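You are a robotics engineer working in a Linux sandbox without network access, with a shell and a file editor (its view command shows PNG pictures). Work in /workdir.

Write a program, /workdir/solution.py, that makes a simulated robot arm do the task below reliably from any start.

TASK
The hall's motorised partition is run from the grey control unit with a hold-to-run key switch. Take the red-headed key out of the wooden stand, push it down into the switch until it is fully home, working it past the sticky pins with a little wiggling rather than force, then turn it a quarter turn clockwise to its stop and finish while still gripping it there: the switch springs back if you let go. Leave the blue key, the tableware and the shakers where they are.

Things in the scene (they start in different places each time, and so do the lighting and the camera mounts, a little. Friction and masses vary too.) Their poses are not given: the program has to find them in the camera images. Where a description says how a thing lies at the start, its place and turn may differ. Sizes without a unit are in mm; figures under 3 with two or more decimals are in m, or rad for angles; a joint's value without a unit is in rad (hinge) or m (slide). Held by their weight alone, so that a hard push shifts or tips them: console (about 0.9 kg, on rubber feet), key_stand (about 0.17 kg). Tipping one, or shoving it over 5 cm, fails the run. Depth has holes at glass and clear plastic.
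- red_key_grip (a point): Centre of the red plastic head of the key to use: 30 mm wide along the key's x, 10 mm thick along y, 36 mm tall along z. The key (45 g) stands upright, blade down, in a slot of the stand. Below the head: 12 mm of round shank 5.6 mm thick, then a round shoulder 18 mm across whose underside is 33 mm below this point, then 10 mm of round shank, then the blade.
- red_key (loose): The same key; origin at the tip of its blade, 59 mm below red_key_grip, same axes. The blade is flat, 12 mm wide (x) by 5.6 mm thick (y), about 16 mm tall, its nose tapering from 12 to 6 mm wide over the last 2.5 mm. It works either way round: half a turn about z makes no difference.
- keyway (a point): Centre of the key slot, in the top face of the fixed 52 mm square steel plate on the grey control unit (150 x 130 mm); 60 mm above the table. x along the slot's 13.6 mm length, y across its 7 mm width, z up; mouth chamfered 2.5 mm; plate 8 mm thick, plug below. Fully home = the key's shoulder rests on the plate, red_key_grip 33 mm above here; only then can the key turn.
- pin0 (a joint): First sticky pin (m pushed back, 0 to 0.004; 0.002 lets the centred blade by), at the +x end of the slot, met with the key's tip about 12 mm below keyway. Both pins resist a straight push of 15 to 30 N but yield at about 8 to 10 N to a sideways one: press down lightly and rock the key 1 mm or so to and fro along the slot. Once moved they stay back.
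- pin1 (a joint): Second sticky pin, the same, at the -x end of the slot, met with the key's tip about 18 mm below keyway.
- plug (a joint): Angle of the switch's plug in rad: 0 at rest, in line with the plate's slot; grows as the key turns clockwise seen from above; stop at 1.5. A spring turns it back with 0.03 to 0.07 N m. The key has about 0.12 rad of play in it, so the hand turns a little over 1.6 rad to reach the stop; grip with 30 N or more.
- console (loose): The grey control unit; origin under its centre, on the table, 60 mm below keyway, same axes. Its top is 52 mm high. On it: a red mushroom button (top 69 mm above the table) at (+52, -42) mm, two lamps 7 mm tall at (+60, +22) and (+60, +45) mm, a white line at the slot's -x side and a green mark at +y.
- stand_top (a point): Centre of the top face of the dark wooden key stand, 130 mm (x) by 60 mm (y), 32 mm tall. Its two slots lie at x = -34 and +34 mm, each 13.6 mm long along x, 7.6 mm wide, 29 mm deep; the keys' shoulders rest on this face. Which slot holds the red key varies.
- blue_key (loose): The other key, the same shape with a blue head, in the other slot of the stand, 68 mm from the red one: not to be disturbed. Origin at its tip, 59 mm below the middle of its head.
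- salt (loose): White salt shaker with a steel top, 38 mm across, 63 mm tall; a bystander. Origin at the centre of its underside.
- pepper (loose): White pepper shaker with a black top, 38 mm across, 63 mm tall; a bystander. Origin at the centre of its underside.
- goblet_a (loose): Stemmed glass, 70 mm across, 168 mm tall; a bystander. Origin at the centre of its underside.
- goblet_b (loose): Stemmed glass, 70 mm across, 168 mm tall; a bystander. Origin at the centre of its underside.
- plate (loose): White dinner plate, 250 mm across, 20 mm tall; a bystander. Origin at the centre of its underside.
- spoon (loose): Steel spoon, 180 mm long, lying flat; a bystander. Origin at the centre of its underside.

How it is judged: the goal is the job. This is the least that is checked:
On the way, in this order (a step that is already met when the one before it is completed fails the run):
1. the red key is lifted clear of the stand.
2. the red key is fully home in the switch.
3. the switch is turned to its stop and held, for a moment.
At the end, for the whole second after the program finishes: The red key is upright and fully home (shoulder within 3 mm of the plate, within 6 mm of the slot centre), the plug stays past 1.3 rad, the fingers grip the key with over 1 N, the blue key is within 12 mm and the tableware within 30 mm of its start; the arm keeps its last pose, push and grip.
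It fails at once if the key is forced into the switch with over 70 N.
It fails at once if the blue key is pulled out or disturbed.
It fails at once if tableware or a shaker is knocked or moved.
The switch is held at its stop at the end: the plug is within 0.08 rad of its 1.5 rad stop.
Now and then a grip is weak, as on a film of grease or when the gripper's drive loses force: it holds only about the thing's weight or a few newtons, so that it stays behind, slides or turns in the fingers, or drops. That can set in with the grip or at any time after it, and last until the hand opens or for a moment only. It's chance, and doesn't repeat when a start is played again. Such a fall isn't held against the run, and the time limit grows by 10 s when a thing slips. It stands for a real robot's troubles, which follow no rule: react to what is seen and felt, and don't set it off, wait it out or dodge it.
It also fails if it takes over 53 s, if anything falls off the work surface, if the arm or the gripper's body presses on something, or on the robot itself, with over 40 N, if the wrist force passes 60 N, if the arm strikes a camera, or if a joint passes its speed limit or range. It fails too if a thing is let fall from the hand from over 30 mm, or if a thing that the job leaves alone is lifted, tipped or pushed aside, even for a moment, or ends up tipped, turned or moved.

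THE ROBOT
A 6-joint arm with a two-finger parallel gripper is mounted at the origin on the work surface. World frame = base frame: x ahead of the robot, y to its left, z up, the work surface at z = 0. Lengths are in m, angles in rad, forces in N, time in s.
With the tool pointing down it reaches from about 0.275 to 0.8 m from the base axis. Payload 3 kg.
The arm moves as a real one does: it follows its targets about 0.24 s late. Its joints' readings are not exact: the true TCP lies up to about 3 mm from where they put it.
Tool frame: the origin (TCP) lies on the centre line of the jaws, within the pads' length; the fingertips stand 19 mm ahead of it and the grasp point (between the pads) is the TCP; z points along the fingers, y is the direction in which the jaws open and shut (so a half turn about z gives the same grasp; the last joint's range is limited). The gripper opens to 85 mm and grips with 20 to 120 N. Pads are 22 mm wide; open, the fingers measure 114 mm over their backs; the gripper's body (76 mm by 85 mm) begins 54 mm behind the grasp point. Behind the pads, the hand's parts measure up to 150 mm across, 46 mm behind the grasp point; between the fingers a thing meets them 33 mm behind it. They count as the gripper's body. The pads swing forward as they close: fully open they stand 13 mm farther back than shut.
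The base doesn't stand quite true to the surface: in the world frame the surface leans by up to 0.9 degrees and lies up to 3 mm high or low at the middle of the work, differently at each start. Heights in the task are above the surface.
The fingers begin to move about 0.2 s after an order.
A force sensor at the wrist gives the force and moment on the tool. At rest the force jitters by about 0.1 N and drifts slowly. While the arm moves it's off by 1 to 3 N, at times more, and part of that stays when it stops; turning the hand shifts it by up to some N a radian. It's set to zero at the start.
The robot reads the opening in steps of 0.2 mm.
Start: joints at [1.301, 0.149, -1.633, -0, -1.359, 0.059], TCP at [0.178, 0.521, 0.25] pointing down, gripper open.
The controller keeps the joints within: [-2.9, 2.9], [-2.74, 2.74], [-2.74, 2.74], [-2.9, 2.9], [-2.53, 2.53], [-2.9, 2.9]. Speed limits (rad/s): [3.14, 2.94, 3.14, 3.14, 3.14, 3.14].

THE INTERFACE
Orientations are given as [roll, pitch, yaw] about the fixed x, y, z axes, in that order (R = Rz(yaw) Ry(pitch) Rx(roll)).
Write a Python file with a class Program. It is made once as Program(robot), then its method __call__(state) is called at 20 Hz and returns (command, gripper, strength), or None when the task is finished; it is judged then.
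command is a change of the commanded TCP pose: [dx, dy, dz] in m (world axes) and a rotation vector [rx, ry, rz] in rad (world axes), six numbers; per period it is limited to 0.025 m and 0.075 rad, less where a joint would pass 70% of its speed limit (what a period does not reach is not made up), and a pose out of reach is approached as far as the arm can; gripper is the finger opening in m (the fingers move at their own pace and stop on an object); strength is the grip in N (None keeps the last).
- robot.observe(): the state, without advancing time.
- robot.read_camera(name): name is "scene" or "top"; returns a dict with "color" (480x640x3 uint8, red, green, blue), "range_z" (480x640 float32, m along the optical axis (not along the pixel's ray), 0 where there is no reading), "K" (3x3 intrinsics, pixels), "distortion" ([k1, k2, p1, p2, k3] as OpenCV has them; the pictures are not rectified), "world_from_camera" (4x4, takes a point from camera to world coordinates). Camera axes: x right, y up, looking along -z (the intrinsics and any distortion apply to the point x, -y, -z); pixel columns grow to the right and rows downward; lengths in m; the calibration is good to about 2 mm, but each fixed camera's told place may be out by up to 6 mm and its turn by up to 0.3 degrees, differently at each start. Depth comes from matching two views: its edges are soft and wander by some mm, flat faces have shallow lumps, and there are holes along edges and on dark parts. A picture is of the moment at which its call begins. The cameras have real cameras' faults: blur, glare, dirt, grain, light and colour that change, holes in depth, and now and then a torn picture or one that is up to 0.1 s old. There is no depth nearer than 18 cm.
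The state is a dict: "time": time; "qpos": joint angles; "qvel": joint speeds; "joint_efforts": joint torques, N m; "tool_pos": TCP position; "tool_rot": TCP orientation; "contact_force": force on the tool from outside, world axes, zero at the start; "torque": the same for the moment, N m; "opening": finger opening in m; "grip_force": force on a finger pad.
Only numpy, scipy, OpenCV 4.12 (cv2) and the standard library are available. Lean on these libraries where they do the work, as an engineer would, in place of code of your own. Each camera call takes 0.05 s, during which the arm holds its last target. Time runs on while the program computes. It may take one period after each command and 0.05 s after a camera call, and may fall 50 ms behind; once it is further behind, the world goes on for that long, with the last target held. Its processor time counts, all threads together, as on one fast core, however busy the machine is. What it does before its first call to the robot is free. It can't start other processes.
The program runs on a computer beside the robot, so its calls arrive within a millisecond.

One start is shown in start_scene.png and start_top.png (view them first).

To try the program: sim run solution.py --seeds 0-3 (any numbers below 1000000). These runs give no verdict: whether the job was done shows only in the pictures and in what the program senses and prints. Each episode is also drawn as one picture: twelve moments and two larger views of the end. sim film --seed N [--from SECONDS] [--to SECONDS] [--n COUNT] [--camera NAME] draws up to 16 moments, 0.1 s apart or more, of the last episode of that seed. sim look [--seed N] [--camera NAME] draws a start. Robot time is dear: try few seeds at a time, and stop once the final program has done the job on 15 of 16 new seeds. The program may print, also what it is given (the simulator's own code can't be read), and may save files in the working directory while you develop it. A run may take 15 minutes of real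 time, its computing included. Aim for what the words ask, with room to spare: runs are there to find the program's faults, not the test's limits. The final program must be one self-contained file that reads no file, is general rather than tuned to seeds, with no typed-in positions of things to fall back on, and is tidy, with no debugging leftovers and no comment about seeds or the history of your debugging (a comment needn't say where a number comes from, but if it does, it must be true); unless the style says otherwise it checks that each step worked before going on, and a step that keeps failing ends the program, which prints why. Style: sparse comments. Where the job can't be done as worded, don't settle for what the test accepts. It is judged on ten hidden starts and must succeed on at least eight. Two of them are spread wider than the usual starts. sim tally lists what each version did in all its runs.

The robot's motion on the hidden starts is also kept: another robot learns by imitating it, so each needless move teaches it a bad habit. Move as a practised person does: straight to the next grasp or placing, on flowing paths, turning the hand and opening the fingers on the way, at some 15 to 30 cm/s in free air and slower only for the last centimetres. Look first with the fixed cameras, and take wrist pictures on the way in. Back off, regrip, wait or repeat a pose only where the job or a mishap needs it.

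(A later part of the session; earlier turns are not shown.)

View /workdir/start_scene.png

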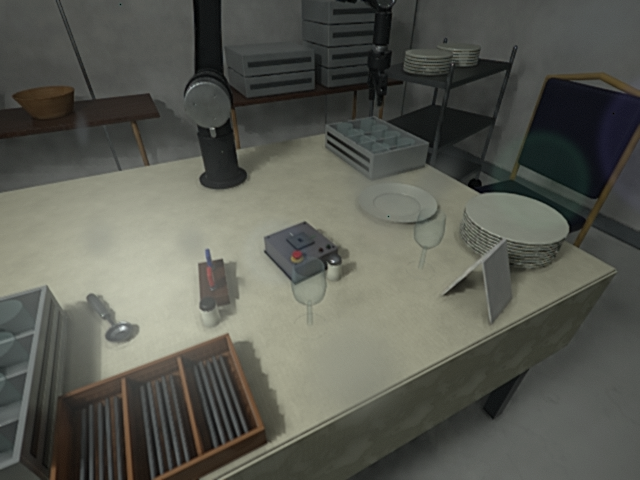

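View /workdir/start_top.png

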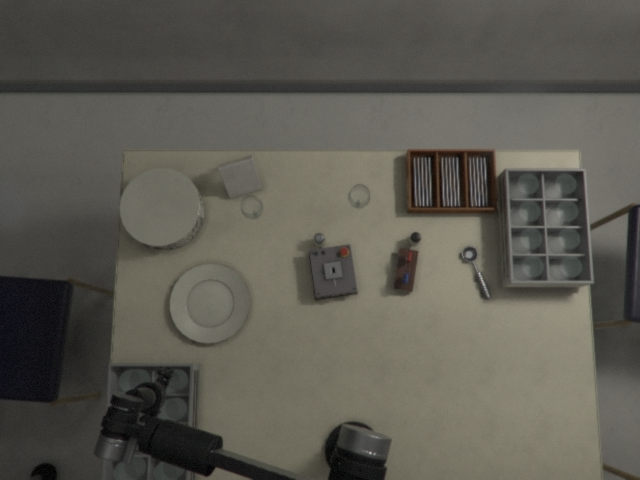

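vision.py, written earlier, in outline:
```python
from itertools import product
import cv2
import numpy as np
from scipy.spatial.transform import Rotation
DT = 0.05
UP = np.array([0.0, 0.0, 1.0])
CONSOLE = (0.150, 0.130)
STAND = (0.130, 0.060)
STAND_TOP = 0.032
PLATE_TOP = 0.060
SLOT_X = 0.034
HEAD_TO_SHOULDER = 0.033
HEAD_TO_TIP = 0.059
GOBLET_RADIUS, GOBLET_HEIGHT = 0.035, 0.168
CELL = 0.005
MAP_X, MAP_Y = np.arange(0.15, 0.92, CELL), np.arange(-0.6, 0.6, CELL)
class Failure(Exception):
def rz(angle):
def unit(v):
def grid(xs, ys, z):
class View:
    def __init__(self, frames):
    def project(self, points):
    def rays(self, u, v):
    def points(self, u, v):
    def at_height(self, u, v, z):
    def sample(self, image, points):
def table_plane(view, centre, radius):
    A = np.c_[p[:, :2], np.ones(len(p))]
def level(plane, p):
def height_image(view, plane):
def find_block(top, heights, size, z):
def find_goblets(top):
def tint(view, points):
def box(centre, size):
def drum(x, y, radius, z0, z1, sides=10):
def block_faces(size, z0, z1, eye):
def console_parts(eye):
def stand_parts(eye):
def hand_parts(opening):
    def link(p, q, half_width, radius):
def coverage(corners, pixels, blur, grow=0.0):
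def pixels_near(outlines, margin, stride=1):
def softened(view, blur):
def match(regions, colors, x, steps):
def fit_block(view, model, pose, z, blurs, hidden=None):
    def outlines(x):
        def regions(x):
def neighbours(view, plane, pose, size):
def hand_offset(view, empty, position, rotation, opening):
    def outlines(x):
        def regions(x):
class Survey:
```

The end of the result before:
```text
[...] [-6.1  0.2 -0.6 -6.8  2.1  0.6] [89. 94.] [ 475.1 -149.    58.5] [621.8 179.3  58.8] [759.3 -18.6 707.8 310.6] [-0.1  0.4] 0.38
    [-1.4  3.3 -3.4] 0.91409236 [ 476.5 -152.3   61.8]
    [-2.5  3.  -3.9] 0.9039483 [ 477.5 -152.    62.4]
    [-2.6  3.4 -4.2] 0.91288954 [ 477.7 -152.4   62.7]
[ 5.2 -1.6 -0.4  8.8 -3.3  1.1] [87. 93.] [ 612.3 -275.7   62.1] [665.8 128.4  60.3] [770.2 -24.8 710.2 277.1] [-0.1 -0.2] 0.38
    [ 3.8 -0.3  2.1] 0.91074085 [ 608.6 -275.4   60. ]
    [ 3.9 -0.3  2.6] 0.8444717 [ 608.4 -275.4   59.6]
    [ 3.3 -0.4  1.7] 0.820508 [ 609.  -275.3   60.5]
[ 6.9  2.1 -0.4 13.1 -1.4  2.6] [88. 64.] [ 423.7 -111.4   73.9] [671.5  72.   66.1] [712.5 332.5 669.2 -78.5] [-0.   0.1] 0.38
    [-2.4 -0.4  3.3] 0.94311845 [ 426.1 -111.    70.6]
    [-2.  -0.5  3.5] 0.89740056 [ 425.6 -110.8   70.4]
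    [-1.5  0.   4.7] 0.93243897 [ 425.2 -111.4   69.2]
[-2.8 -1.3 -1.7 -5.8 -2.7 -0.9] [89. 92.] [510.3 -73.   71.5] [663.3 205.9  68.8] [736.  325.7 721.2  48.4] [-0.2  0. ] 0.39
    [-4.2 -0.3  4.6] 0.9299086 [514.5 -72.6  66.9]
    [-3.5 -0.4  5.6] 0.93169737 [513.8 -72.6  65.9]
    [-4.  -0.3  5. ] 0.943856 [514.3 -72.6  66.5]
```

```bash
cd /workdir; mkdir -p d3; (cat vision.py; cat <<'E'
import pickle
class Program:
    def __init__(s,robot):
        s.r=robot; s.g=s.run(); s.log=[];s.tag='';s.D=[];s.op=.03;s.f0=np.zeros(3);s.t0=np.zeros(3)
    def __call__(s,st):
        s.st=st
        c=next(s.g,None)
        if c is not None: s.log.append((st,s.p.copy(),s.tag,s.f0,s.t0))
        else: pickle.dump((s.D,s.log,s.info),open(f'/workdir/d3/{s.info[1][0]:.2f}_{s.info[1][1]:.2f}.pkl','wb'))
        return c
    def to(s,p,yaw):
        R1=Rotation.from_euler('xyz',[np.pi,0,yaw]);c=np.r_[p-s.p,(R1*s.R.inv()).as_rotvec()];s.p=p.copy();s.R=R1;s.yaw=yaw
        return c,s.op,80
    def go(s,p,yaw,T):
        p0=s.p.copy();y0=s.yaw;n=int(T*20)
        for i in range(1,n+1):
            u=i/n;u=u*u*(3-2*u)
            yield s.to(p0+(p-p0)*u,y0+(yaw-y0)*u)
    def wait(s,T): yield from s.go(s.p,s.yaw,T)
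    def snap(s,n=3):
        s.D.append(dict(st=s.r.observe(),top=[s.r.read_camera('top') for i in range(n)],scene=[s.r.read_camera('scene') for i in range(n)]));return s.D[-1]
    def run(s):
        s.p=s.st['tool_pos'].copy();s.R=Rotation.from_euler('xyz',s.st['tool_rot']);s.yaw=s.st['tool_rot'][2]
        d=s.snap();S=Survey(View(d['top']),View(d['scene']))
        yield from s.go(S.key+[0,0,.065],S.key_yaw,3.5)
        yield from s.wait(.7)
        d=s.snap();st=d['st'];o,q=hand_offset(View(d['scene']),S.scene,st['tool_pos'],Rotation.from_euler('xyz',st['tool_rot']).as_matrix(),st['opening'])
        key=S.key-o;way=S.keyway-o;s.info=(key,way,S.key_yaw,S.keyway_yaw)
        s.tag='down';yield from s.go(key,S.key_yaw,.8);yield from s.wait(.4);s.f0=s.st['contact_force'];s.t0=s.st['torque']
        s.tag='close';s.op=0;yield from s.wait(.8)
        s.tag='lift';yield from s.go(key+[0,0,.095],S.key_yaw,1)
        s.tag='carry';yield from s.go(way+[0,0,.095],S.keyway_yaw,1.5);yield from s.go(way+[0,0,.065],S.keyway_yaw,.5);yield from s.wait(.6)
        s.snap();s.f0=s.st['contact_force'];s.t0=s.st['torque']
        s.tag='push';c=s.p.copy();R=rz(s.yaw);rock=0;ph=0
        for i in range(260):
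            f=s.st['contact_force']-s.f0
            c[2]-=np.clip((9-f[2])*.001,-.005,.008)*DT
            c[:2]+=np.clip(f[:2]*.0005,-.004,.004)*DT
            if i>80: ph+=DT*2*np.pi*1.2;s.tag='rock'
            yield s.to(c+R[:,0]*np.sin(ph)*.002,s.yaw)
            if s.st['tool_pos'][2]<way[2]+.036 and f[2]>7:break
        s.tag='turn';y0=s.yaw
        for i in range(100):
            f=s.st['contact_force']-s.f0;t=s.st['torque']-s.t0
            c[2]-=np.clip((4-f[2])*.001,-.005,.008)*DT
            c[:2]+=np.clip(f[:2]*.0005,-.004,.004)*DT
            yield s.to(c,s.yaw-(.04 if y0-s.yaw<1.4 else .01))
            if abs(t[2])>.3:break
        s.tag='hold';yield from s.wait(1);s.snap()
E
) > t2.py; sim run t2.py --seeds 0-1
cat > lg.py <<'E'
from vision import *
import pickle,sys
np.set_printoptions(precision=1,suppress=True,linewidth=200,floatmode='fixed',sign=' ')
D,log,info=pickle.load(open(sys.argv[1],'rb'));key,way,ky,wy=info;print(info)
for st,p,tag,f0,t0 in log[::int(sys.argv[2])]:
    if not tag or tag=='carry':continue
    o,R=(key,rz(ky)) if tag in('down','close','lift') else (way+[0,0,.033],rz(wy))
    print(f"{st['time']:.2f} {tag:5}",(p-o)@R*1e3,(st['tool_pos']-o)@R*1e3,'F',(st['contact_force']-f0)@R,'T',((st['torque']-t0)@R*100),f"{st['tool_rot'][2]-wy:.3f} {st['opening']*1e3:.1f} {st['grip_force']:.0f}")
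E
for f in d3/*; do python3 lg.py $f 2; done
```

```text
seed 0: ran (23.76 s, 0.36 s of it while the program computed)
  peaks (forces smoothed over 0.04 s; joint_speed as a share of its limit): {'wrist_N': 24.16, 'joint_speed': 0.36}
seed 1: ran (23.24 s, 0.34 s of it while the program computed)
  peaks (forces smoothed over 0.04 s; joint_speed as a share of its limit): {'wrist_N': 24.94, 'joint_speed': 0.27}
seed 0 drawn, picture: /workdir/pics/film_16_0.png
seed 1 drawn, picture: /workdir/pics/film_16_1.png
2 run
(array([ 0.4, -0.1,  0.1]), array([ 0.6,  0.1,  0.1]), np.float64(-0.10204996597885932), np.float64(0.45849559111478105))
4.84 down  [ 2.0 -0.5 59.7] [ 2.1 -0.2 61.0] F [-1.3  0.1 -0.0] T [-0.4 -0.5 -0.2] -0.560 29.9 0
5.24 down  [ 1.9 -0.5 54.8] [ 2.1 -0.3 60.9] F [-1.4  0.1  0.1] T [ 0.2  0.3 -0.4] -0.561 29.9 0
5.34 down  [ 1.6 -0.4 46.4] [ 2.4 -0.3 60.7] F [-1.6 -0.1  0.2] T [-0.3  0.5 -0.0] -0.560 29.9 0
5.44 down  [ 1.2 -0.3 35.8] [ 3.9 -0.6 59.2] F [-1.3  0.0  0.2] T [-0.1 -0.2 -0.1] -0.560 29.9 0
5.54 down  [ 0.8 -0.2 24.6] [ 6.1 -0.9 55.3] F [-0.4 -0.1  1.2] T [-0.8 -2.3 -1.0] -0.561 29.9 0
5.64 down  [ 0.5 -0.1 14.0] [ 4.9 -0.7 46.0] F [-0.5  0.3  0.1] T [-0.8 -0.2 -0.9] -0.560 29.9 0
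5.74 down  [ 0.2 -0.0  5.6] [ 2.8 -0.4 34.5] F [-1.6  0.5 -0.0] T [-0.5  0.4 -1.0] -0.561 29.9 0
5.84 down  [ 0.0 -0.0  0.7] [ 1.6 -0.2 23.5] F [-1.1  0.1  0.1] T [-1.9 -0.5 -0.1] -0.560 29.9 0
5.94 down  [ 0.0  0.0  0.0] [ 0.9 -0.1 13.9] F [-1.5 -0.0 -0.4] T [-1.1 -0.2 -0.4] -0.560 29.9 0
6.04 down  [ 0.0  0.0  0.0] [ 0.3 -0.0  6.8] F [-1.1 -0.4  0.1] T [-1.1  0.3 -0.9] -0.561 29.9 0
6.14 down  [ 0.0  0.0  0.0] [ 0.0  0.0  3.1] F [-1.2  0.2 -0.1] T [-0.2  1.3 -0.7] -0.561 29.9 0
6.24 down  [ 0.0  0.0  0.0] [ 0.1  0.0  1.7] F [-1.4  0.1  0.2] T [-0.7  0.2 -1.1] -0.561 29.9 0
6.34 close [ 0.0  0.0  0.0] [ 0.3 -0.0  1.3] F [ 0.0  0.0  0.0] T [ 0.0  0.0  0.0] -0.561 29.9 0
6.44 close [ 0.0  0.0  0.0] [ 0.2 -0.0  1.0] F [ 0.2  0.0  0.1] T [ 0.1  0.4 -0.1] -0.560 29.9 0
6.54 close [ 0.0  0.0  0.0] [ 0.2 -0.0  0.8] F [ 0.2 -0.0  0.1] T [ 0.3 -0.6 -0.2] -0.561 29.9 0
6.64 close [ 0.0  0.0  0.0] [ 0.1  0.0  0.7] F [ 0.2 -0.1  0.1] T [-0.2  0.1 -1.4] -0.560 16.6 0
6.74 close [ 0.0  0.0  0.0] [ 0.2 -0.0  0.8] F [ 0.7 -0.3  9.9] T [-4.8 -7.9  0.2] -0.560 9.1 79
6.84 close [ 0.0  0.0  0.0] [ 0.2 -0.0  0.8] F [ 0.6 -0.2  9.7] T [-1.7 -7.1  0.7] -0.560 9.1 79
6.94 close [ 0.0  0.0  0.0] [ 0.2 -0.0  0.8] F [ 0.8 -0.1  9.7] T [-2.4 -7.9  0.1] -0.560 9.1 79
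7.04 close [ 0.0  0.0  0.0] [ 0.2 -0.0  0.8] F [ 0.7 -0.1  9.7] T [-1.7 -7.1  0.2] -0.560 9.1 79
7.14 lift  [ 0.0  0.0  0.7] [ 0.2 -0.0  0.8] F [ 0.8 -0.2  9.7] T [-2.1 -8.1 -0.1] -0.560 9.1 79
7.24 lift  [ 0.0  0.0  5.8] [ 0.2 -0.0  0.8] F [ 0.8 -0.1  9.7] T [-1.7 -7.3 -0.8] -0.560 9.1 79
7.34 lift  [  0.0   0.0  14.8] [ 0.2 -0.0  0.8] F [ 0.7 -0.0  9.7] T [-2.1 -7.1 -0.6] -0.560 9.1 79
7.44 lift  [  0.0   0.0  26.8] [ 0.1  0.0  0.8] F [ 2.0 -0.3  3.6] T [ -3.3 -25.9  -0.4] -0.560 9.1 78
7.54 lift  [  0.0   0.0  40.4] [-3.1  0.5  3.8] F [ 0.5 -0.2 -0.9] T [  0.8 -14.6  -0.8] -0.561 9.1 78
7.64 lift  [  0.0   0.0  54.6] [-4.8  0.8 13.2] F [-0.7 -0.3 -0.8] T [ 0.7  1.0 -0.3] -0.561 9.1 78
7.74 lift  [  0.0   0.0  68.2] [-2.4  0.4 27.8] F [ 0.0 -0.9  0.9] T [ 0.5  0.2  0.3] -0.560 9.1 78
7.84 lift  [  0.0   0.0  80.2] [-0.5  0.1 42.9] F [-0.3  0.6  0.3] T [ 0.2 -0.5  0.4] -0.561 9.1 78
7.94 lift  [  0.0   0.0  89.2] [-0.1  0.1 56.8] F [ 0.8 -0.3  0.6] T [ 0.4 -0.3 -0.4] -0.560 9.1 78
8.04 lift  [  0.0   0.0  94.3] [-0.1  0.0 69.6] F [-0.4  0.2 -0.9] T [ 0.3 -1.3 -0.1] -0.560 9.1 78
10.74 push  [  0.0   0.0  31.6] [  0.3   0.0  33.0] F [ 0.0  0.0  0.0] T [ 0.0  0.0  0.0] 0.000 9.1 78
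11.14 push  [ 0.0 -0.0 30.8] [  0.2   0.1  32.6] F [ 0.1 -0.0  0.0] T [ 0.1 -0.5  0.3] 0.000 9.1 78
11.24 push  [  0.0   0.0  30.0] [  0.2   0.1  32.4] F [ 0.0  0.1  0.0] T [ 0.5  0.4 -0.1] 0.000 9.1 78
11.34 push  [-0.0  0.0 29.2] [  0.2   0.1  31.9] F [-0.0  0.2  0.0] T [ 0.4  0.8 -1.0] 0.000 9.1 78
11.44 push  [-0.0 -0.0 28.4] [  0.2   0.1  31.1] F [-0.2 -0.3 -0.1] T [ 0.3  1.6 -0.7] 0.000 9.1 78
11.54 push  [-0.0 -0.0 27.6] [  0.2   0.1  30.4] F [-0.3 -0.1  0.1] T [-0.1  1.1 -0.3] 0.000 9.1 78
11.64 push  [-0.0 -0.0 26.8] [  0.2   0.1  29.6] F [-0.2 -0.2  0.0] T [ 0.0  0.5 -0.1] 0.000 9.1 78
11.74 push  [-0.0 -0.0 26.0] [  0.2   0.1  28.8] F [-0.1 -0.2  0.0] T [-0.4  0.9 -0.3] 0.000 9.1 78
11.84 push  [-0.0 -0.0 25.2] [  0.1   0.1  28.0] F [-0.4 -0.1  0.2] T [ 0.8  1.0  0.0] 0.000 9.1 78
11.94 push  [-0.1 -0.0 24.4] [  0.1   0.1  27.2] F [-0.2 -0.2  0.1] T [ 0.0  0.4 -0.2] 0.000 9.1 78
12.04 push  [-0.1 -0.0 23.6] [  0.1   0.1  26.4] F [ 0.0 -0.2  0.0] T [ 0.9  0.7  1.0] 0.000 9.1 78
12.14 push  [-0.1 -0.0 22.8] [  0.1   0.1  25.6] F [-0.1  0.1 -0.0] T [ 1.0  0.2 -1.7] 0.000 9.1 78
12.24 push  [-0.1 -0.0 22.0] [  0.3   0.1  24.9] F [ 0.4  0.1  1.5] T [  0.8 -14.1   0.2] 0.000 9.1 78
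12.34 push  [-0.0 -0.0 21.4] [  0.6   0.0  24.4] F [ 1.2 -0.2  2.8] T [  0.8 -28.7  -0.0] 0.000 9.1 78
12.44 push  [ 0.1 -0.0 20.9] [ 0.8 -0.0 23.9] F [ 2.0 -0.1  4.8] T [  0.9 -48.0   0.4] 0.000 9.1 78
12.54 push  [ 0.2 -0.0 20.8] [ 1.0 -0.1 23.5] F [ 1.8  0.4  8.9] T [  7.0 -41.9  -0.0] 0.000 9.1 79
12.64 push  [ 0.3 -0.0 21.0] [ 1.2 -0.1 23.3] F [  1.4   0.5  11.2] T [  8.8 -31.2  -0.5] 0.000 9.1 79
12.74 push  [ 0.4 -0.0 20.5] [ 1.4 -0.2 22.6] F [ 3.9 -0.7 -0.3] T [-11.8 -98.4   1.4] 0.000 9.1 78
12.84 push  [ 0.6 -0.0 19.7] [ 1.1 -0.1 21.7] F [ 4.4  0.0  1.3] T [  -0.7 -100.1    0.0] 0.000 9.1 78
12.94 push  [ 0.9 -0.0 18.9] [ 1.0 -0.1 21.2] F [ 4.7 -0.0  1.4] T [  -1.8 -104.7    1.3] 0.000 9.1 78
13.04 push  [ 1.1 -0.0 18.2] [ 0.8 -0.0 20.7] F [ 4.3 -0.0  1.5] T [  -0.6 -104.0   -0.7] 0.000 9.1 78
13.14 push  [ 1.3 -0.0 17.4] [  0.7   0.0  19.9] F [ 4.5  0.2  1.4] T [  -1.9 -103.0   -1.8] 0.000 9.1 78
13.24 push  [ 1.5 -0.0 16.6] [  0.6   0.0  19.1] F [ 3.2 -0.0  0.9] T [  0.2 -71.9   1.0] 0.000 9.1 78
13.34 push  [ 1.6 -0.0 15.8] [ 0.7 -0.0 18.2] F [ 2.8 -0.1  0.7] T [  0.6 -62.3  -0.7] 0.000 9.1 78
13.44 push  [  1.7   0.0  15.0] [ 0.8 -0.0 17.3] F [ 1.5 -0.1  0.5] T [ -1.0 -42.9   0.3] 0.000 9.1 78
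13.54 push  [  1.8   0.0  14.2] [ 0.8 -0.0 16.5] F [ 0.8  0.1  0.4] T [  1.4 -20.6  -0.1] 0.000 9.1 78
13.64 push  [  1.8   0.0  13.4] [ 0.9 -0.1 15.8] F [-0.1 -0.0 -0.1] T [ 0.5  0.2 -0.7] 0.000 9.1 78
13.74 push  [ 1.8 -0.1 12.6] [  1.4   0.2  15.1] F [-0.4 -2.8  0.7] T [-61.7   8.7  -0.5] 0.001 9.1 78
13.84 push  [ 1.8 -0.2 11.8] [  1.8   0.2  14.6] F [-0.2 -2.0  0.2] T [-45.5   4.5  -1.0] 0.001 9.1 78
13.94 push  [ 1.7 -0.3 11.0] [  2.1   0.2  14.0] F [-0.3 -1.2  0.1] T [-29.0   3.3  -0.3] 0.001 9.1 78
14.04 push  [ 1.7 -0.3 10.2] [  2.3   0.1  13.4] F [-0.6 -0.7  0.4] T [-13.6   9.3   0.0] 0.001 9.1 78
14.14 push  [ 1.7 -0.4  9.6] [  2.2   0.1  12.6] F [-1.4 -1.0  3.1] T [-24.6  27.6  -1.5] 0.001 9.1 78
14.24 push  [ 1.5 -0.5  9.2] [  1.8   0.2  11.8] F [-3.1 -2.2  5.6] T [-49.3  68.7  -1.2] 0.001 9.1 79
14.34 push  [ 1.3 -0.6  8.8] [  1.5   0.2  10.9] F [-5.1 -3.2  5.0] T [-74.1 107.9  -0.8] 0.001 9.1 79
14.44 push  [ 1.1 -0.8  8.2] [  1.2   0.3  10.0] F [-4.2 -2.3  2.9] T [-55.5  89.9  -1.5] 0.001 9.1 78
14.54 push  [ 0.9 -0.9  7.6] [ 1.2  0.3  9.4] F [-4.2 -2.3  2.4] T [-54.4  95.6  -1.5] 0.001 9.1 78
14.64 push  [ 0.7 -1.0  6.9] [ 1.1  0.3  8.9] F [-4.3 -2.3  1.5] T [-56.3  98.3  -2.5] 0.001 9.1 78
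14.74 push  [ 0.4 -1.1  6.2] [ 1.1  0.3  8.4] F [-4.4 -2.7  2.1] T [-61.9  98.8  -3.2] 0.001 9.1 78
14.84 push  [ 0.2 -1.3  5.5] [ 1.1  0.3  7.8] F [-4.2 -2.3  2.0] T [-50.1  96.7  -2.3] 0.001 9.1 78
14.94 push  [ 0.0 -1.4  4.8] [ 1.1  0.3  7.2] F [-4.5 -2.1  2.5] T [-43.0  93.4  -2.2] 0.001 9.1 78
15.04 push  [-0.2 -1.5  4.3] [ 1.1  0.4  6.8] F [-4.4 -2.1  4.9] T [-46.0 100.3  -1.6] 0.002 9.1 79
15.14 rock  [ 0.9 -1.6  4.1] [ 1.1  0.4  6.4] F [-4.5 -1.9  7.7] T [-38.2  99.3  -2.8] 0.002 9.1 79
15.24 rock  [ 1.4 -1.7  3.9] [ 1.3  0.3  6.1] F [-3.7 -1.3  7.8] T [-27.1  83.4  -2.1] 0.003 9.1 79
15.34 rock  [ 0.8 -1.8  3.9] [ 1.5  0.3  5.4] F [-1.6 -1.6  7.9] T [-30.0  33.6   0.1] 0.003 9.1 79
15.44 rock  [-0.5 -1.8  3.6] [ 1.7  0.3  4.5] F [-0.2 -1.0  5.2] T [-17.0  -3.9  -1.2] 0.003 9.1 79
15.54 rock  [-1.9 -1.9  3.0] [ 1.7  0.3  4.0] F [ 0.3 -1.3  1.0] T [-20.7 -13.6   0.5] 0.003 9.1 78
15.64 rock  [-2.7 -2.0  2.2] [ 1.6  0.3  4.0] F [ 0.5 -1.6  2.3] T [-30.4 -19.0  -2.2] 0.003 9.1 78
15.74 rock  [-2.2 -2.0  1.6] [ 1.1  0.1  2.8] F [ 5.2  0.1  2.2] T [  -5.3 -122.8    0.7] 0.003 9.1 78
15.84 rock  [-0.8 -2.0  0.8] [-0.5 -0.1  1.1] F [ 4.0  0.1  1.9] T [   4.9 -103.0    0.2] 0.002 9.1 78
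15.94 rock  [ 0.8 -1.9  0.1] [-1.6 -0.5  0.3] F [ 4.2  1.1  1.6] T [  27.3 -100.8   -1.0] 0.001 9.1 78
16.04 rock  [ 2.0 -1.8 -0.7] [-1.6 -0.6  0.3] F [ 4.0  2.1  1.1] T [ 44.2 -98.1  -1.4] 0.001 9.1 78
16.14 rock  [ 2.1 -1.7 -1.5] [-1.6 -0.6  0.3] F [ 4.0  2.0  1.1] T [ 44.2 -99.3  -0.7] 0.001 9.1 78
16.24 rock  [ 1.1 -1.6 -1.9] [-1.3 -0.6  0.2] F [-0.9  2.8  6.7] T [52.4 11.3 -0.6] 0.001 9.1 79
16.34 turn  [-0.1 -1.5 -1.4] [-0.5 -0.9  0.1] F [-11.8   3.2  21.2] T [ 69.8 251.3  -1.3] 0.001 9.1 81
16.44 turn  [-0.5 -1.5 -0.9] [-0.4 -0.9  0.1] F [-12.3   3.2  22.2] T [ 69.7 259.9  -0.9] 0.001 9.1 81
16.54 turn  [-0.9 -1.4 -0.4] [-0.4 -1.0  0.1] F [-9.2  0.1 19.6] T [   2.8  191.8    2.4] -0.023 9.1 81
16.64 turn  [-1.3 -1.4  0.1] [-0.3 -1.0  0.1] F [-8.4  0.4 19.9] T [  17.0  185.1    3.7] -0.074 9.1 81
16.74 turn  [-1.7 -1.3  0.6] [-0.3 -1.0  0.1] F [-8.2  2.4 20.4] T [  44.5  182.3    6.0] -0.140 9.1 81
16.84 turn  [-2.2 -1.3  1.1] [-0.3 -1.0  0.1] F [-8.4  1.3 19.6] T [  29.5  190.4    5.9] -0.214 9.1 81
16.94 turn  [-2.6 -1.2  1.6] [-0.3 -1.0  0.1] F [-9.2  0.4 21.4] T [   9.3  199.1    6.8] -0.292 9.1 81
17.04 turn  [-3.0 -1.2  2.1] [-0.4 -1.1  0.1] F [-8.8  0.3 15.6] T [   0.7  189.2    5.1] -0.371 9.1 81
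17.14 turn  [-3.2 -1.2  2.6] [-0.9 -1.2  0.2] F [-1.9  1.5  9.0] T [ 19.7  32.5   4.9] -0.451 9.1 79
17.24 turn  [-3.1 -1.1  2.6] [-1.3 -1.2  0.2] F [ 1.6 -0.5  3.2] T [ -8.9 -50.8   4.8] -0.531 9.1 79
17.34 turn  [-3.0 -1.2  2.2] [-1.5 -1.1  0.3] F [ 3.5 -1.4 -1.1] T [-29.3 -96.7   4.0] -0.611 9.1 78
17.44 turn  [-2.8 -1.3  1.8] [-1.7 -1.1  0.3] F [ 2.8 -1.0  0.2] T [-34.5 -79.7   4.0] -0.691 9.1 78
17.54 turn  [-2.7 -1.3  1.4] [-1.8 -1.2  0.3] F [ 3.1 -0.6  0.5] T [-40.8 -72.4   4.1] -0.771 9.1 78
17.64 turn  [-2.6 -1.4  1.1] [-1.8 -1.2  0.3] F [ 1.6 -1.0  0.4] T [-44.5 -60.6   4.9] -0.851 9.1 78
17.74 turn  [-2.5 -1.4  0.8] [-1.8 -1.3  0.3] F [ 1.8 -0.3  0.8] T [-47.7 -47.7   4.4] -0.931 9.1 78
17.84 turn  [-2.4 -1.4  0.5] [-1.8 -1.3  0.3] F [ 1.3 -1.0  1.1] T [-49.2 -33.3   4.5] -1.011 9.1 78
17.94 turn  [-2.4 -1.5  0.2] [-1.9 -1.3  0.3] F [ 1.0 -1.2  1.1] T [-50.6 -19.7   5.2] -1.091 9.1 78
18.04 turn  [-2.4 -1.6 -0.1] [-1.9 -1.4  0.3] F [-0.0 -0.7  1.4] T [-49.7  -3.5   6.0] -1.171 9.1 78
18.14 turn  [-2.4 -1.6 -0.3] [-1.9 -1.4  0.3] F [-0.8 -0.8  1.9] T [-46.9  13.2   4.5] -1.251 9.1 78
18.24 turn  [-2.4 -1.6 -0.4] [-1.9 -1.4  0.3] F [-1.2 -0.4  2.7] T [-41.2  27.8   5.9] -1.324 9.1 78
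18.34 turn  [-2.5 -1.7 -0.6] [-2.0 -1.5  0.3] F [-1.7 -0.2  2.6] T [-35.7  37.5   6.3] -1.375 9.1 78
18.44 turn  [-2.6 -1.7 -0.7] [-2.0 -1.5  0.3] F [-2.3  0.1  2.9] T [-33.5  43.4   5.0] -1.410 9.1 78
18.54 turn  [-2.8 -1.7 -0.8] [-2.0 -1.5  0.3] F [-2.9  0.0  3.1] T [-33.7  50.4   6.2] -1.438 9.1 78
18.64 turn  [-2.9 -1.6 -0.3] [-1.9 -1.5  0.2] F [-3.9  0.2 14.4] T [-22.9  83.1   7.6] -1.461 9.1 80
18.74 turn  [-3.2 -1.6  0.2] [-2.0 -1.5  0.2] F [-4.4  0.2 14.5] T [-24.1  87.0   7.3] -1.483 9.1 80
18.84 turn  [-3.4 -1.6  0.7] [-1.9 -1.5  0.2] F [-4.3  0.5 14.6] T [-24.9  93.4   6.4] -1.503 9.1 80
18.94 turn  [-3.6 -1.6  1.2] [-2.0 -1.5  0.2] F [-4.7  0.1 14.6] T [-25.4  98.9   7.4] -1.523 9.1 80
19.04 turn  [-3.8 -1.6  1.7] [-2.0 -1.5  0.1] F [-3.1 -0.1 18.6] T [-33.6  60.6   7.8] -1.543 9.1 81
19.14 turn  [-3.8 -1.6  2.2] [-2.2 -1.4  0.2] F [ 0.4 -1.4 10.1] T [-55.8 -17.0   6.7] -1.563 9.1 80
19.24 turn  [-3.7 -1.7  2.5] [-2.4 -1.4  0.2] F [ 1.5 -1.5  6.8] T [-63.1 -28.1   5.5] -1.583 9.1 79
19.34 turn  [-3.6 -1.8  2.5] [-2.4 -1.4  0.3] F [ 2.7 -1.7  3.1] T [-73.0 -64.8   5.4] -1.603 9.1 78
19.44 turn  [-3.5 -1.9  2.0] [-2.8 -1.3  0.3] F [ 2.7 -0.4 -1.2] T [-36.0 -63.8   5.5] -1.624 9.1 78
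19.54 turn  [-3.4 -1.8  1.3] [-3.4 -1.1  0.4] F [ 1.3  0.5 -3.8] T [-14.2 -42.5   5.9] -1.644 9.1 78
19.64 turn  [-3.4 -1.8  0.5] [-3.4 -1.1  0.8] F [-0.4  1.1 -4.0] T [-10.0 -10.0   4.8] -1.665 9.1 78
19.74 turn  [-3.4 -1.6 -0.3] [-3.4 -1.3  1.0] F [-0.5  3.6 -3.5] T [49.8 -0.8  3.6] -1.685 9.1 78
19.84 turn  [-3.4 -1.5 -1.0] [-3.4 -1.4  1.0] F [-0.2  3.1 -4.3] T [40.1 -1.4  6.6] -1.704 9.1 78
19.94 turn  [-3.4 -1.3 -1.8] [-3.4 -1.6  1.1] F [-0.4  3.6 -3.7] T [ 43.4   2.1   9.7] -1.724 9.1 78
20.04 turn  [-3.4 -1.1 -2.5] [-3.5 -1.8  1.1] F [ 0.6  3.1 -2.4] T [ 26.8 -24.5  12.2] -1.744 9.1 78
20.14 turn  [-3.4 -1.0 -2.8] [-3.5 -1.8  1.0] F [-0.2  3.7  3.1] T [43.1 -0.1 15.1] -1.764 9.1 79
20.24 turn  [-3.4 -0.7 -2.4] [-3.4 -1.9  0.8] F [-1.7  4.7  8.1] T [ 64.4  37.2  18.3] -1.785 9.1 80
20.34 turn  [-3.5 -0.5 -1.9] [-3.4 -1.8  0.8] F [-2.1  5.0  9.5] T [ 73.8  45.6  24.2] -1.805 9.1 80
20.44 turn  [-3.6 -0.3 -1.4] [-3.4 -1.9  0.7] F [-1.5  4.7 10.0] T [ 62.2  44.0  26.7] -1.825 9.1 80
20.54 turn  [-3.7 -0.0 -0.9] [-3.5 -1.8  0.7] F [-1.4  5.0 10.8] T [ 73.7  36.0  29.6] -1.845 9.1 80
20.64 hold  [-3.7  0.1 -0.7] [-3.5 -1.8  0.7] F [-1.8  5.3 11.6] T [ 78.8  35.5  34.9] -1.865 9.1 80
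20.74 hold  [-3.7  0.1 -0.7] [-3.5 -1.9  0.6] F [-0.8  3.7 10.7] T [ 43.3  13.9  35.1] -1.885 9.1 80
20.84 hold  [-3.7  0.1 -0.7] [-3.5 -1.8  0.6] F [-0.7  3.6 11.1] T [ 42.6  16.4  38.1] -1.899 9.1 80
20.94 hold  [-3.7  0.1 -0.7] [-3.5 -1.8  0.6] F [-0.8  3.8 11.2] T [ 42.5  18.0  39.1] -1.907 9.1 80
21.04 hold  [-3.7  0.1 -0.7] [-3.5 -1.8  0.6] F [-0.9  3.8 11.5] T [ 43.1  18.2  39.4] -1.910 9.1 80
21.14 hold  [-3.7  0.1 -0.7] [-3.5 -1.8  0.6] F [-0.8  3.7 11.4] T [ 43.0  18.0  39.5] -1.912 9.1 80
21.24 hold  [-3.7  0.1 -0.7] [-3.5 -1.9  0.6] F [-0.7  3.6 11.5] T [ 44.3  18.7  39.0] -1.912 9.1 80
21.34 hold  [-3.7  0.1 -0.7] [-3.6 -1.8  0.6] F [-0.8  3.7 11.4] T [ 42.3  19.0  39.9] -1.913 9.1 80
21.44 hold  [-3.7  0.1 -0.7] [-3.6 -1.8  0.6] F [-0.8  3.7 11.5] T [ 41.9  18.8  40.5] -1.913 9.1 80
21.54 hold  [-3.7  0.1 -0.7] [-3.5 -1.8  0.6] F [-0.7  3.7 11.5] T [ 43.8  19.3  39.5] -1.913 9.1 80
(array([ 0.5, -0.1,  0.1]), array([ 0.7,  0.2,  0.1]), np.float64(0.2683349904190112), np.float64(-0.4953991498782142))
4.86 down  [-3.3  0.2 69.6] [-3.3  0.5 71.0] F [ 0.7 -1.0 -0.1] T [-3.3 -3.4 -0.1] 0.764 29.9 0
5.26 down  [-3.1  0.2 63.9] [-3.3  0.4 70.9] F [ 0.7 -1.0  0.1] T [-2.4 -2.9 -1.5] 0.764 29.9 0
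5.36 down  [-2.6  0.2 54.0] [-2.9  0.3 70.5] F [ 0.7 -0.8  0.3] T [-3.9 -2.5 -1.3] 0.764 29.9 0
5.46 down  [-2.0  0.1 41.7] [-1.6 -0.2 68.4] F [ 0.3 -1.0  0.5] T [-4.1 -2.7 -1.2] 0.764 29.9 0
5.56 down  [-1.4  0.1 28.6] [ 0.9 -1.1 63.6] F [ 1.2 -1.1  1.5] T [-4.8 -4.5 -0.6] 0.764 29.9 0
5.66 down  [-0.8  0.1 16.3] [ 1.1 -1.2 53.4] F [ 1.3 -0.9  0.7] T [-4.5 -4.3 -1.4] 0.764 29.9 0
5.76 down  [-0.3  0.0  6.5] [-0.1 -0.8 40.1] F [ 0.7 -1.7  0.3] T [-2.6 -2.1 -1.6] 0.764 29.9 0
5.86 down  [-0.0  0.0  0.8] [-0.5 -0.6 27.2] F [ 0.7 -1.5 -0.0] T [-3.9 -4.1 -1.2] 0.764 29.9 0
5.96 down  [ 0.0  0.0  0.0] [-0.5 -0.6 16.0] F [ 1.4 -1.1  0.2] T [-3.4 -4.8 -2.4] 0.764 29.9 0
6.06 down  [ 0.0  0.0  0.0] [-0.5 -0.6  7.8] F [ 1.1 -1.0 -0.3] T [-3.6 -3.6 -0.7] 0.764 29.9 0
6.16 down  [ 0.0  0.0  0.0] [-0.5 -0.6  3.4] F [ 0.7 -0.9  0.0] T [-3.6 -2.7 -0.4] 0.764 29.9 0
6.26 down  [ 0.0  0.0  0.0] [-0.2 -0.7  1.9] F [ 0.6 -1.2  0.1] T [-4.2 -3.4 -1.5] 0.763 29.9 0
6.36 close [ 0.0  0.0  0.0] [-0.1 -0.8  1.4] F [ 0.0  0.0  0.0] T [ 0.0  0.0  0.0] 0.763 29.9 0
6.46 close [ 0.0  0.0  0.0] [-0.1 -0.8  1.1] F [-0.0 -0.0 -0.0] T [-0.2  1.1  0.7] 0.763 29.9 0
6.56 close [ 0.0  0.0  0.0] [-0.1 -0.8  0.9] F [-0.2 -0.1 -0.0] T [ 0.5 -0.1  1.0] 0.762 29.9 0
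6.66 close [ 0.0  0.0  0.0] [-0.2 -0.8  0.7] F [ 0.1  0.1  0.0] T [-1.4 -0.8  1.3] 0.762 16.6 0
6.76 close [ 0.0  0.0  0.0] [-0.1 -0.8  0.7] F [ 0.2  0.7  7.1] T [18.2 -6.2  1.7] 0.762 9.1 78
6.86 close [ 0.0  0.0  0.0] [-0.1 -0.8  0.8] F [ 0.2  0.8  7.2] T [19.9 -6.6 -0.1] 0.762 9.1 78
6.96 close [ 0.0  0.0  0.0] [-0.1 -0.8  0.8] F [ 0.3  0.8  7.2] T [19.4 -5.9  1.5] 0.762 9.1 78
7.06 close [ 0.0  0.0  0.0] [-0.1 -0.8  0.8] F [ 0.3  0.8  7.2] T [20.0 -6.6  0.1] 0.762 9.1 78
7.16 lift  [ 0.0  0.0  0.7] [-0.1 -0.8  0.8] F [ 0.3  0.8  7.2] T [19.4 -6.0  2.0] 0.762 9.1 78
7.26 lift  [ 0.0  0.0  5.8] [-0.1 -0.8  0.8] F [ 0.2  0.8  7.2] T [19.6 -5.9  1.4] 0.762 9.1 78
7.36 lift  [  0.0   0.0  14.8] [-0.1 -0.8  0.8] F [ 0.3  0.7  7.1] T [18.6 -6.2  1.0] 0.762 9.1 78
7.46 lift  [  0.0   0.0  26.8] [-0.1 -0.8  0.8] F [ 1.3  0.4  6.4] T [  9.6 -26.7   0.4] 0.762 9.1 78
7.56 lift  [  0.0   0.0  40.4] [-2.7  0.2  3.2] F [ 0.9  0.2 -1.3] T [ -1.0 -10.6   0.2] 0.762 9.1 78
7.66 lift  [  0.0   0.0  54.6] [-5.0  1.0 12.2] F [-0.9  0.0 -1.4] T [ 0.9  0.2  0.6] 0.762 9.1 78
7.76 lift  [  0.0   0.0  68.2] [-2.8  0.2 27.0] F [-0.1  0.4  0.0] T [-2.1 -1.9  1.0] 0.762 9.1 78
7.86 lift  [  0.0   0.0  80.2] [-0.9 -0.5 42.6] F [ 0.7 -0.0  0.3] T [-0.5 -0.7  0.7] 0.762 9.1 78
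7.96 lift  [  0.0   0.0  89.2] [-0.1 -0.3 57.1] F [-0.1  0.4 -0.6] T [-0.8 -0.1  1.0] 0.763 9.1 78
8.06 lift  [  0.0   0.0  94.3] [  0.3   0.0  70.1] F [ 0.1  0.4 -0.8] T [-1.1 -1.0 -0.2] 0.764 9.1 78
10.76 push  [  0.0   0.0  31.6] [-0.1  0.5 32.9] F [ 0.0  0.0  0.0] T [ 0.0  0.0  0.0] -0.000 9.1 78
11.16 push  [-0.0  0.0 30.8] [-0.2  0.4 32.5] F [-0.1  0.2 -0.1] T [ 0.2  1.3  0.7] -0.000 9.1 78
11.26 push  [-0.0  0.0 30.0] [-0.2  0.4 32.4] F [-0.0 -0.0 -0.1] T [-0.9 -0.3  2.1] -0.000 9.1 78
11.36 push  [-0.0  0.0 29.2] [-0.2  0.4 31.8] F [-0.1  0.0 -0.2] T [-0.0  1.0  1.9] -0.000 9.1 78
11.46 push  [-0.0  0.0 28.4] [-0.2  0.4 31.1] F [ 0.2  0.1 -0.3] T [-0.5  1.3  0.7] -0.000 9.1 78
11.56 push  [-0.0  0.0 27.6] [-0.2  0.4 30.3] F [-0.1  0.1 -0.1] T [ 1.1  0.1  0.6] -0.000 9.1 78
11.66 push  [-0.0  0.0 26.8] [-0.2  0.4 29.5] F [ 0.1  0.1  0.1] T [-1.4 -0.5  1.5] -0.000 9.1 78
11.76 push  [  0.0   0.0  26.0] [-0.2  0.4 28.7] F [ 0.2  0.1 -0.0] T [-0.1 -0.6  1.7] -0.000 9.1 78
11.86 push  [  0.0   0.0  25.2] [-0.2  0.4 27.9] F [ 0.0  0.0 -0.1] T [-0.9 -1.1  0.7] -0.000 9.1 78
11.96 push  [  0.0   0.0  24.4] [-0.2  0.4 27.1] F [ 0.4  0.3 -0.3] T [-0.1 -1.4  1.2] -0.000 9.1 78
12.06 push  [  0.0   0.0  23.6] [-0.2  0.4 26.3] F [ 0.1  0.3 -0.4] T [ 1.3 -1.1 -0.1] -0.000 9.1 78
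12.16 push  [  0.0   0.1  22.8] [-0.2  0.4 25.6] F [ 0.1  0.3 -0.3] T [-0.0 -0.4  1.3] -0.000 9.1 78
12.26 push  [  0.0   0.1  22.0] [-0.2  0.4 24.7] F [-0.1  0.4 -0.2] T [ 0.8  0.6  1.3] -0.000 9.1 78
12.36 push  [  0.0   0.1  21.2] [  0.2   0.3  24.1] F [-0.0  1.1 -0.1] T [ 16.4   1.0   1.5] 0.000 9.1 78
12.46 push  [  0.0   0.2  20.4] [  0.2   0.3  23.3] F [-0.3  1.0  0.1] T [ 16.7   0.5   0.4] 0.000 9.1 78
12.56 push  [  0.0   0.2  19.6] [  0.2   0.3  22.5] F [-0.1  1.3  0.0] T [ 20.9   0.1   1.8] 0.000 9.1 78
12.66 push  [  0.0   0.3  18.8] [  0.2   0.3  21.7] F [ 0.1  1.2  0.2] T [ 24.6   0.4   0.8] 0.000 9.1 78
12.76 push  [  0.0   0.3  18.0] [  0.2   0.3  20.9] F [-0.1  1.3  0.2] T [ 24.1   0.6   0.3] 0.000 9.1 78
12.86 push  [  0.0   0.4  17.2] [  0.2   0.3  20.0] F [-0.0  1.2  0.0] T [23.5 -0.2  1.4] 0.000 9.1 78
12.96 push  [  0.0   0.5  16.4] [  0.2   0.4  19.2] F [ 0.2  1.1  0.3] T [ 22.9   0.7   1.2] -0.000 9.1 78
13.06 push  [  0.0   0.5  15.6] [  0.2   0.4  18.4] F [ 0.1  1.1  0.2] T [ 22.0   0.2   0.5] -0.000 9.1 78
13.16 push  [  0.0   0.6  14.8] [  0.3   0.4  17.6] F [ 0.2  1.0  0.2] T [ 18.2   0.7   1.4] -0.000 9.1 78
13.26 push  [  0.0   0.6  14.0] [  0.3   0.4  16.8] F [-0.0  0.9 -0.0] T [15.7 -0.2  1.7] -0.000 9.1 78
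13.36 push  [  0.0   0.6  13.2] [  0.1   0.5  16.0] F [ 0.1  0.1 -0.2] T [-1.1 -0.7 -0.2] -0.000 9.1 78
13.46 push  [  0.0   0.7  12.4] [-0.3  0.9 15.1] F [-0.2  0.2  0.1] T [ 1.0 -1.2  1.6] 0.001 9.1 78
13.56 push  [  0.0   0.7  11.6] [-0.3  1.0 14.3] F [-0.1  0.1 -0.2] T [ 0.4  0.2  0.9] 0.001 9.1 78
13.66 push  [  0.0   0.7  10.8] [-0.3  1.1 13.6] F [ 0.1 -0.0 -0.2] T [-1.3 -0.3  0.9] 0.001 9.1 78
13.76 push  [  0.0   0.7  10.0] [-0.3  1.0 12.9] F [-0.8  0.1  1.5] T [-1.7 18.8  0.5] 0.001 9.1 78
13.86 push  [-0.1  0.7  9.4] [-0.2  1.1 12.3] F [-1.8  0.0  3.0] T [-1.3 39.3 -0.5] 0.001 9.1 78
13.96 push  [-0.2  0.7  8.9] [-0.3  1.1 11.6] F [-2.6 -0.1  4.3] T [-0.3 54.1  0.4] 0.001 9.1 78
14.06 push  [-0.3  0.7  8.4] [-0.3  1.1 10.8] F [-2.2  0.6  3.2] T [  2.9  52.2   0.3] 0.001 9.1 78
14.16 push  [-0.4  0.7  7.7] [-0.3  1.1  9.9] F [-1.5  0.5  2.6] T [  4.7  36.2   0.6] 0.001 9.1 78
14.26 push  [-0.4  0.7  7.0] [-0.3  1.0  9.2] F [-1.0  0.3  1.8] T [  4.8  28.3   0.9] 0.001 9.1 78
14.36 push  [-0.5  0.7  6.3] [-0.3  1.0  8.7] F [-0.8  0.3  1.6] T [  5.6  22.6   1.3] 0.001 9.1 78
14.46 push  [-0.5  0.8  5.7] [-0.3  1.0  8.2] F [-1.0 -0.1  4.3] T [-3.5 27.0  0.6] 0.000 9.1 78
14.56 push  [-0.6  0.8  5.4] [-0.3  1.0  7.9] F [-1.6 -0.3  7.0] T [-9.6 40.8  1.2] 0.000 9.1 79
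14.66 push  [-0.7  0.7  5.2] [-0.2  1.1  7.5] F [-2.2 -0.5  8.8] T [-13.9  50.3   1.0] 0.000 9.1 79
14.76 push  [-0.8  0.7  5.3] [-0.2  1.1  7.4] F [-2.5 -0.7 10.4] T [-20.6  57.7   0.3] 0.000 9.1 79
14.86 push  [-0.9  0.7  5.3] [-0.1  1.2  7.2] F [-1.6 -0.7  9.0] T [-17.3  36.1   0.5] 0.000 9.1 79
14.96 push  [-0.9  0.7  5.4] [-0.1  1.2  7.1] F [-1.3 -0.4 10.1] T [-14.3  28.5   0.2] 0.000 9.1 79
15.06 push  [-1.0  0.6  5.6] [-0.1  1.2  7.1] F [-1.2 -0.4 11.0] T [-15.3  26.5  -0.2] 0.000 9.1 79
15.16 rock  [ 0.3  0.6  5.7] [-0.1  1.2  7.0] F [-1.0  0.1 10.2] T [-2.4 23.5  2.1] 0.000 9.1 79
15.26 rock  [ 0.9  0.6  5.9] [-0.1  1.2  7.0] F [-0.9  0.1 10.6] T [-1.7 22.7  1.1] 0.000 9.1 79
15.36 rock  [ 0.4  0.6  6.1] [-0.1  1.2  7.0] F [-0.7 -0.0 10.8] T [-5.8 22.6  0.2] 0.000 9.1 79
15.46 rock  [-0.9  0.7  6.3] [-0.1  1.3  6.9] F [  0.1   1.4  10.8] T [ 22.9   0.9   0.3] 0.000 9.1 79
15.56 rock  [-2.3  0.7  6.0] [-0.2  1.1  6.2] F [ 1.5 -0.1  6.4] T [ -0.3 -31.5   0.4] 0.000 9.1 79
15.66 rock  [-3.0  0.7  5.5] [-0.2  1.0  6.2] F [ 1.6 -0.0  3.7] T [ -3.1 -34.5   0.8] 0.000 9.1 79
15.76 rock  [-2.6  0.7  5.1] [-0.4  0.8  5.8] F [ 3.9  1.1  4.5] T [ 19.8 -82.5   0.9] -0.001 9.1 79
15.86 rock  [-1.2  0.8  4.4] [-0.9  0.2  4.4] F [ 3.9  2.6  1.4] T [ 52.1 -91.1   1.4] -0.002 9.1 78
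15.96 rock  [ 0.5  0.9  3.6] [-1.7 -0.0  3.6] F [ 3.0  0.4 -0.2] T [  3.0 -73.8   2.2] -0.001 9.1 78
16.06 rock  [ 1.6  0.9  2.8] [-1.8  0.1  3.6] F [ 3.3  1.9 -0.1] T [ 36.2 -77.0   1.6] -0.001 9.1 78
16.16 rock  [ 1.6  1.0  2.0] [-1.8  0.1  3.6] F [ 3.2  2.1 -0.1] T [ 40.4 -76.6   1.1] -0.001 9.1 78
16.26 rock  [ 0.7  1.1  1.2] [-1.7  0.1  3.2] F [ 2.8 -0.3  1.2] T [-10.6 -64.2   0.8] -0.001 9.1 78
16.36 rock  [-0.8  1.1  0.5] [-1.4  0.6  2.3] F [-1.2 -0.1  1.6] T [-2.4 25.9  0.7] 0.001 9.1 78
16.46 rock  [-1.9  1.1 -0.1] [-1.3  0.8  1.5] F [-1.9  0.7  3.9] T [ 14.6  40.4   0.5] 0.001 9.1 79
16.56 rock  [-2.2  1.1 -0.6] [-1.2  0.8  1.5] F [-3.0 -1.0  4.8] T [-17.0  64.2   0.1] 0.001 9.1 79
16.66 rock  [-1.4  0.9 -0.9] [-1.1  1.0  1.5] F [-5.1 -3.3  6.4] T [-63.6 108.6  -0.6] 0.001 9.1 79
16.76 rock  [-0.3  0.8 -1.1] [-0.8  1.3  1.5] F [-5.4 -2.5  6.5] T [-56.0 118.3  -1.0] 0.001 9.1 79
16.86 rock  [ 0.7  0.6 -1.4] [-0.7  1.4  1.5] F [-4.8 -3.2  6.6] T [-69.9 108.0  -1.0] 0.001 9.1 79
16.96 rock  [ 0.7  0.5 -1.6] [-0.7  1.4  1.5] F [-4.8 -3.3  6.5] T [-71.9 108.0  -0.6] 0.001 9.1 79
17.06 rock  [-0.3  0.3 -1.8] [-0.7  1.4  1.5] F [-4.9 -3.3  7.2] T [-72.5 108.1  -1.7] 0.001 9.1 79
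17.16 turn  [-1.8  0.1 -1.3] [-0.7  1.4  1.4] F [-5.2 -3.5 16.2] T [-70.7 116.1  -1.7] 0.001 9.1 80
17.26 turn  [-2.0 -0.0 -0.8] [-0.7  1.4  1.4] F [-5.4 -3.6 16.5] T [-73.9 119.8   1.4] -0.005 9.1 80
17.36 turn  [-2.3 -0.3 -0.3] [-0.6  1.5  1.4] F [-6.5 -5.3 17.1] T [-102.9  142.1    2.8] -0.045 9.1 81
17.46 turn  [-2.7 -0.5  0.2] [-0.6  1.5  1.4] F [-6.1 -4.5 16.5] T [-91.8 135.1   4.2] -0.105 9.1 81
17.56 turn  [-3.0 -0.7  0.7] [-0.6  1.5  1.4] F [-6.2 -3.4 15.7] T [-75.1 124.7   5.1] -0.176 9.1 80
17.66 turn  [-3.2 -0.8  1.2] [-0.6  1.5  1.4] F [-5.5 -2.4 20.2] T [-54.8 107.6   3.9] -0.252 9.1 81
17.76 turn  [-3.5 -1.0  1.7] [-0.6  1.5  1.3] F [-4.7 -3.0 20.1] T [-50.5  97.5   5.3] -0.331 9.1 81
17.86 turn  [-3.7 -1.1  2.2] [-0.8  1.3  1.4] F [-3.1 -1.2 17.1] T [-26.1  68.2   5.6] -0.410 9.1 81
17.96 turn  [-3.8 -1.1  2.7] [-0.9  1.2  1.4] F [-2.8 -0.1 14.5] T [-0.3 40.6  5.4] -0.490 9.1 80
18.06 turn  [-3.9 -1.1  3.2] [-1.0  1.1  1.5] F [-1.3  0.5 10.7] T [ 28.5  20.1   6.0] -0.570 9.1 80
18.16 turn  [-3.9 -1.0  3.5] [-1.0  1.1  1.5] F [-0.1  1.7  6.6] T [62.4 -4.4  5.5] -0.650 9.1 79
18.26 turn  [-3.9 -0.9  3.6] [-1.0  1.1  1.6] F [ 0.7  2.8  3.9] T [ 86.7 -22.5   6.0] -0.730 9.1 79
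18.36 turn  [-3.8 -0.7  3.5] [-1.0  1.1  1.6] F [ 0.9  2.9  3.8] T [ 86.6 -25.5   6.6] -0.810 9.1 78
18.46 turn  [-3.8 -0.6  3.4] [-1.0  1.1  1.6] F [ 1.2  2.8  2.8] T [ 90.2 -35.7   7.1] -0.890 9.1 78
18.56 turn  [-3.7 -0.5  3.3] [-1.0  1.1  1.6] F [ 0.8  2.7  3.6] T [ 88.6 -45.5   6.1] -0.970 9.1 78
18.66 turn  [-3.7 -0.3  3.2] [-1.0  1.1  1.6] F [ 2.1  3.1  2.2] T [ 90.6 -53.2   7.8] -1.050 9.1 78
18.76 turn  [-3.6 -0.2  3.1] [-1.0  1.0  1.6] F [ 2.0  2.0  3.0] T [ 70.6 -57.0   7.7] -1.131 9.1 78
18.86 turn  [-3.5 -0.0  2.9] [-1.0  1.0  1.6] F [ 1.9  2.6  2.2] T [ 65.6 -61.0   7.8] -1.211 9.1 78
18.96 turn  [-3.3  0.0  2.7] [-1.0  1.0  1.6] F [ 2.2  1.9  2.5] T [ 59.4 -66.9   8.4] -1.289 9.1 78
19.06 turn  [-3.2  0.1  2.6] [-1.0  1.0  1.6] F [ 2.4  1.1  2.6] T [ 55.2 -71.2   8.2] -1.351 9.1 78
19.16 turn  [-3.1  0.1  2.4] [-1.0  1.0  1.6] F [ 2.0  0.9  2.7] T [ 51.7 -72.1   8.1] -1.393 9.1 78
19.26 turn  [-3.0  0.2  2.3] [-1.0  1.0  1.6] F [ 2.0  0.8  2.4] T [ 49.8 -74.0   7.6] -1.424 9.1 78
19.36 turn  [-2.9  0.2  2.1] [-1.0  1.0  1.6] F [ 2.4  0.5  1.9] T [ 47.6 -75.7   8.8] -1.450 9.1 78
19.46 turn  [-2.8  0.3  2.0] [-1.0  1.0  1.6] F [ 2.3  0.8  2.5] T [ 45.8 -75.1   8.6] -1.472 9.1 78
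19.56 turn  [-2.7  0.3  1.8] [-1.0  1.0  1.6] F [ 2.7  0.8  2.5] T [ 43.8 -77.1   9.3] -1.493 9.1 78
19.66 turn  [-2.6  0.3  1.4] [-1.0  1.0  1.7] F [ 0.8  0.5 -1.9] T [ 27.6 -44.2   7.7] -1.514 9.1 78
19.76 turn  [-2.5  0.3  0.9] [-1.9  0.7  1.8] F [ 1.1 -0.8 -1.4] T [ 12.4 -50.4   7.2] -1.534 9.1 78
19.86 turn  [-2.4  0.2  0.3] [-2.5  0.5  1.8] F [ 1.7 -1.6 -1.3] T [ -3.6 -62.1   7.9] -1.553 9.1 78
19.96 turn  [-2.3  0.2 -0.1] [-2.5  0.5  1.7] F [ 2.1 -1.2 -0.4] T [  1.3 -68.6   8.9] -1.573 9.1 78
20.06 turn  [-2.2  0.1 -0.6] [-2.5  0.5  1.7] F [ 2.2 -0.8  0.1] T [  5.6 -71.9   8.1] -1.593 9.1 78
20.16 turn  [-2.1  0.1 -0.9] [-2.6  0.5  1.7] F [ 2.5 -0.6  1.4] T [ 17.1 -74.6   7.4] -1.613 9.1 78
20.26 turn  [-1.9  0.1 -1.1] [-2.5  0.5  1.7] F [ 2.9 -0.2  1.8] T [ 21.2 -85.8   9.7] -1.633 9.1 78
20.36 turn  [-1.8  0.1 -1.3] [-2.6  0.5  1.6] F [ 3.0 -0.3  1.9] T [ 24.7 -93.5   8.7] -1.653 9.1 78
20.46 turn  [-1.7  0.1 -1.5] [-2.6  0.5  1.6] F [ 2.7 -0.1  2.6] T [ 24.2 -86.1   9.6] -1.672 9.1 78
20.56 turn  [-1.6  0.0 -1.6] [-2.5  0.5  1.6] F [ 1.2 -2.1  3.1] T [-23.5 -49.1  13.7] -1.692 9.1 79
20.66 turn  [-1.5 -0.1 -1.7] [-2.4  0.6  1.6] F [ 0.2 -3.2  3.3] T [-42.2 -26.3  14.1] -1.712 9.1 79
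20.76 turn  [-1.6 -0.3 -1.7] [-2.4  0.7  1.6] F [-1.1 -4.3  3.7] T [-66.4  -5.4  18.3] -1.732 9.1 79
20.86 turn  [-1.7 -0.6 -1.6] [-2.3  0.7  1.6] F [-1.7 -5.5  4.7] T [-89.3  13.9  22.7] -1.752 9.1 79
20.96 turn  [-1.8 -0.9 -1.2] [-2.3  0.7  1.5] F [-1.9 -6.1 12.1] T [-105.7   17.3   26.0] -1.771 9.1 80
21.06 turn  [-1.8 -1.2 -0.7] [-2.3  0.7  1.5] F [-1.3 -5.5 13.2] T [-85.7   1.9  29.4] -1.791 9.1 80
21.16 hold  [-1.9 -1.3 -0.5] [-2.3  0.7  1.5] F [-0.4 -5.0 15.5] T [-84.2 -15.2  33.5] -1.811 9.1 80
21.26 hold  [-1.9 -1.3 -0.5] [-2.3  0.6  1.4] F [-0.5 -5.5 18.6] T [-95.6  -9.8  37.6] -1.830 9.1 81
21.36 hold  [-1.9 -1.3 -0.5] [-2.3  0.7  1.4] F [-0.9 -5.1 20.0] T [-82.4  -9.0  34.5] -1.844 9.1 81
21.46 hold  [-1.9 -1.3 -0.5] [-2.3  0.7  1.4] F [-0.9 -4.4 19.7] T [-69.4 -10.5  36.5] -1.851 9.1 81
21.56 hold  [-1.9 -1.3 -0.5] [-2.3  0.7  1.4] F [-0.9 -4.3 19.9] T [-67.2 -12.4  37.4] -1.854 9.1 81
21.66 hold  [-1.9 -1.3 -0.5] [-2.3  0.7  1.4] F [-0.8 -4.3 19.9] T [-65.8 -14.9  36.9] -1.856 9.1 81
21.76 hold  [-1.9 -1.3 -0.5] [-2.3  0.7  1.4] F [-0.8 -4.3 20.1] T [-66.1 -13.3  37.5] -1.857 9.1 81
21.86 hold  [-1.9 -1.3 -0.5] [-2.3  0.7  1.4] F [-0.7 -4.3 20.0] T [-65.6 -13.5  37.5] -1.857 9.1 81
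21.96 hold  [-1.9 -1.3 -0.5] [-2.3  0.7  1.4] F [-0.7 -4.2 20.0] T [-66.2 -12.9  38.8] -1.857 9.1 81
22.06 hold  [-1.9 -1.3 -0.5] [-2.3  0.7  1.4] F [-0.7 -4.2 20.1] T [-66.8 -13.5  38.4] -1.857 9.1 81
```

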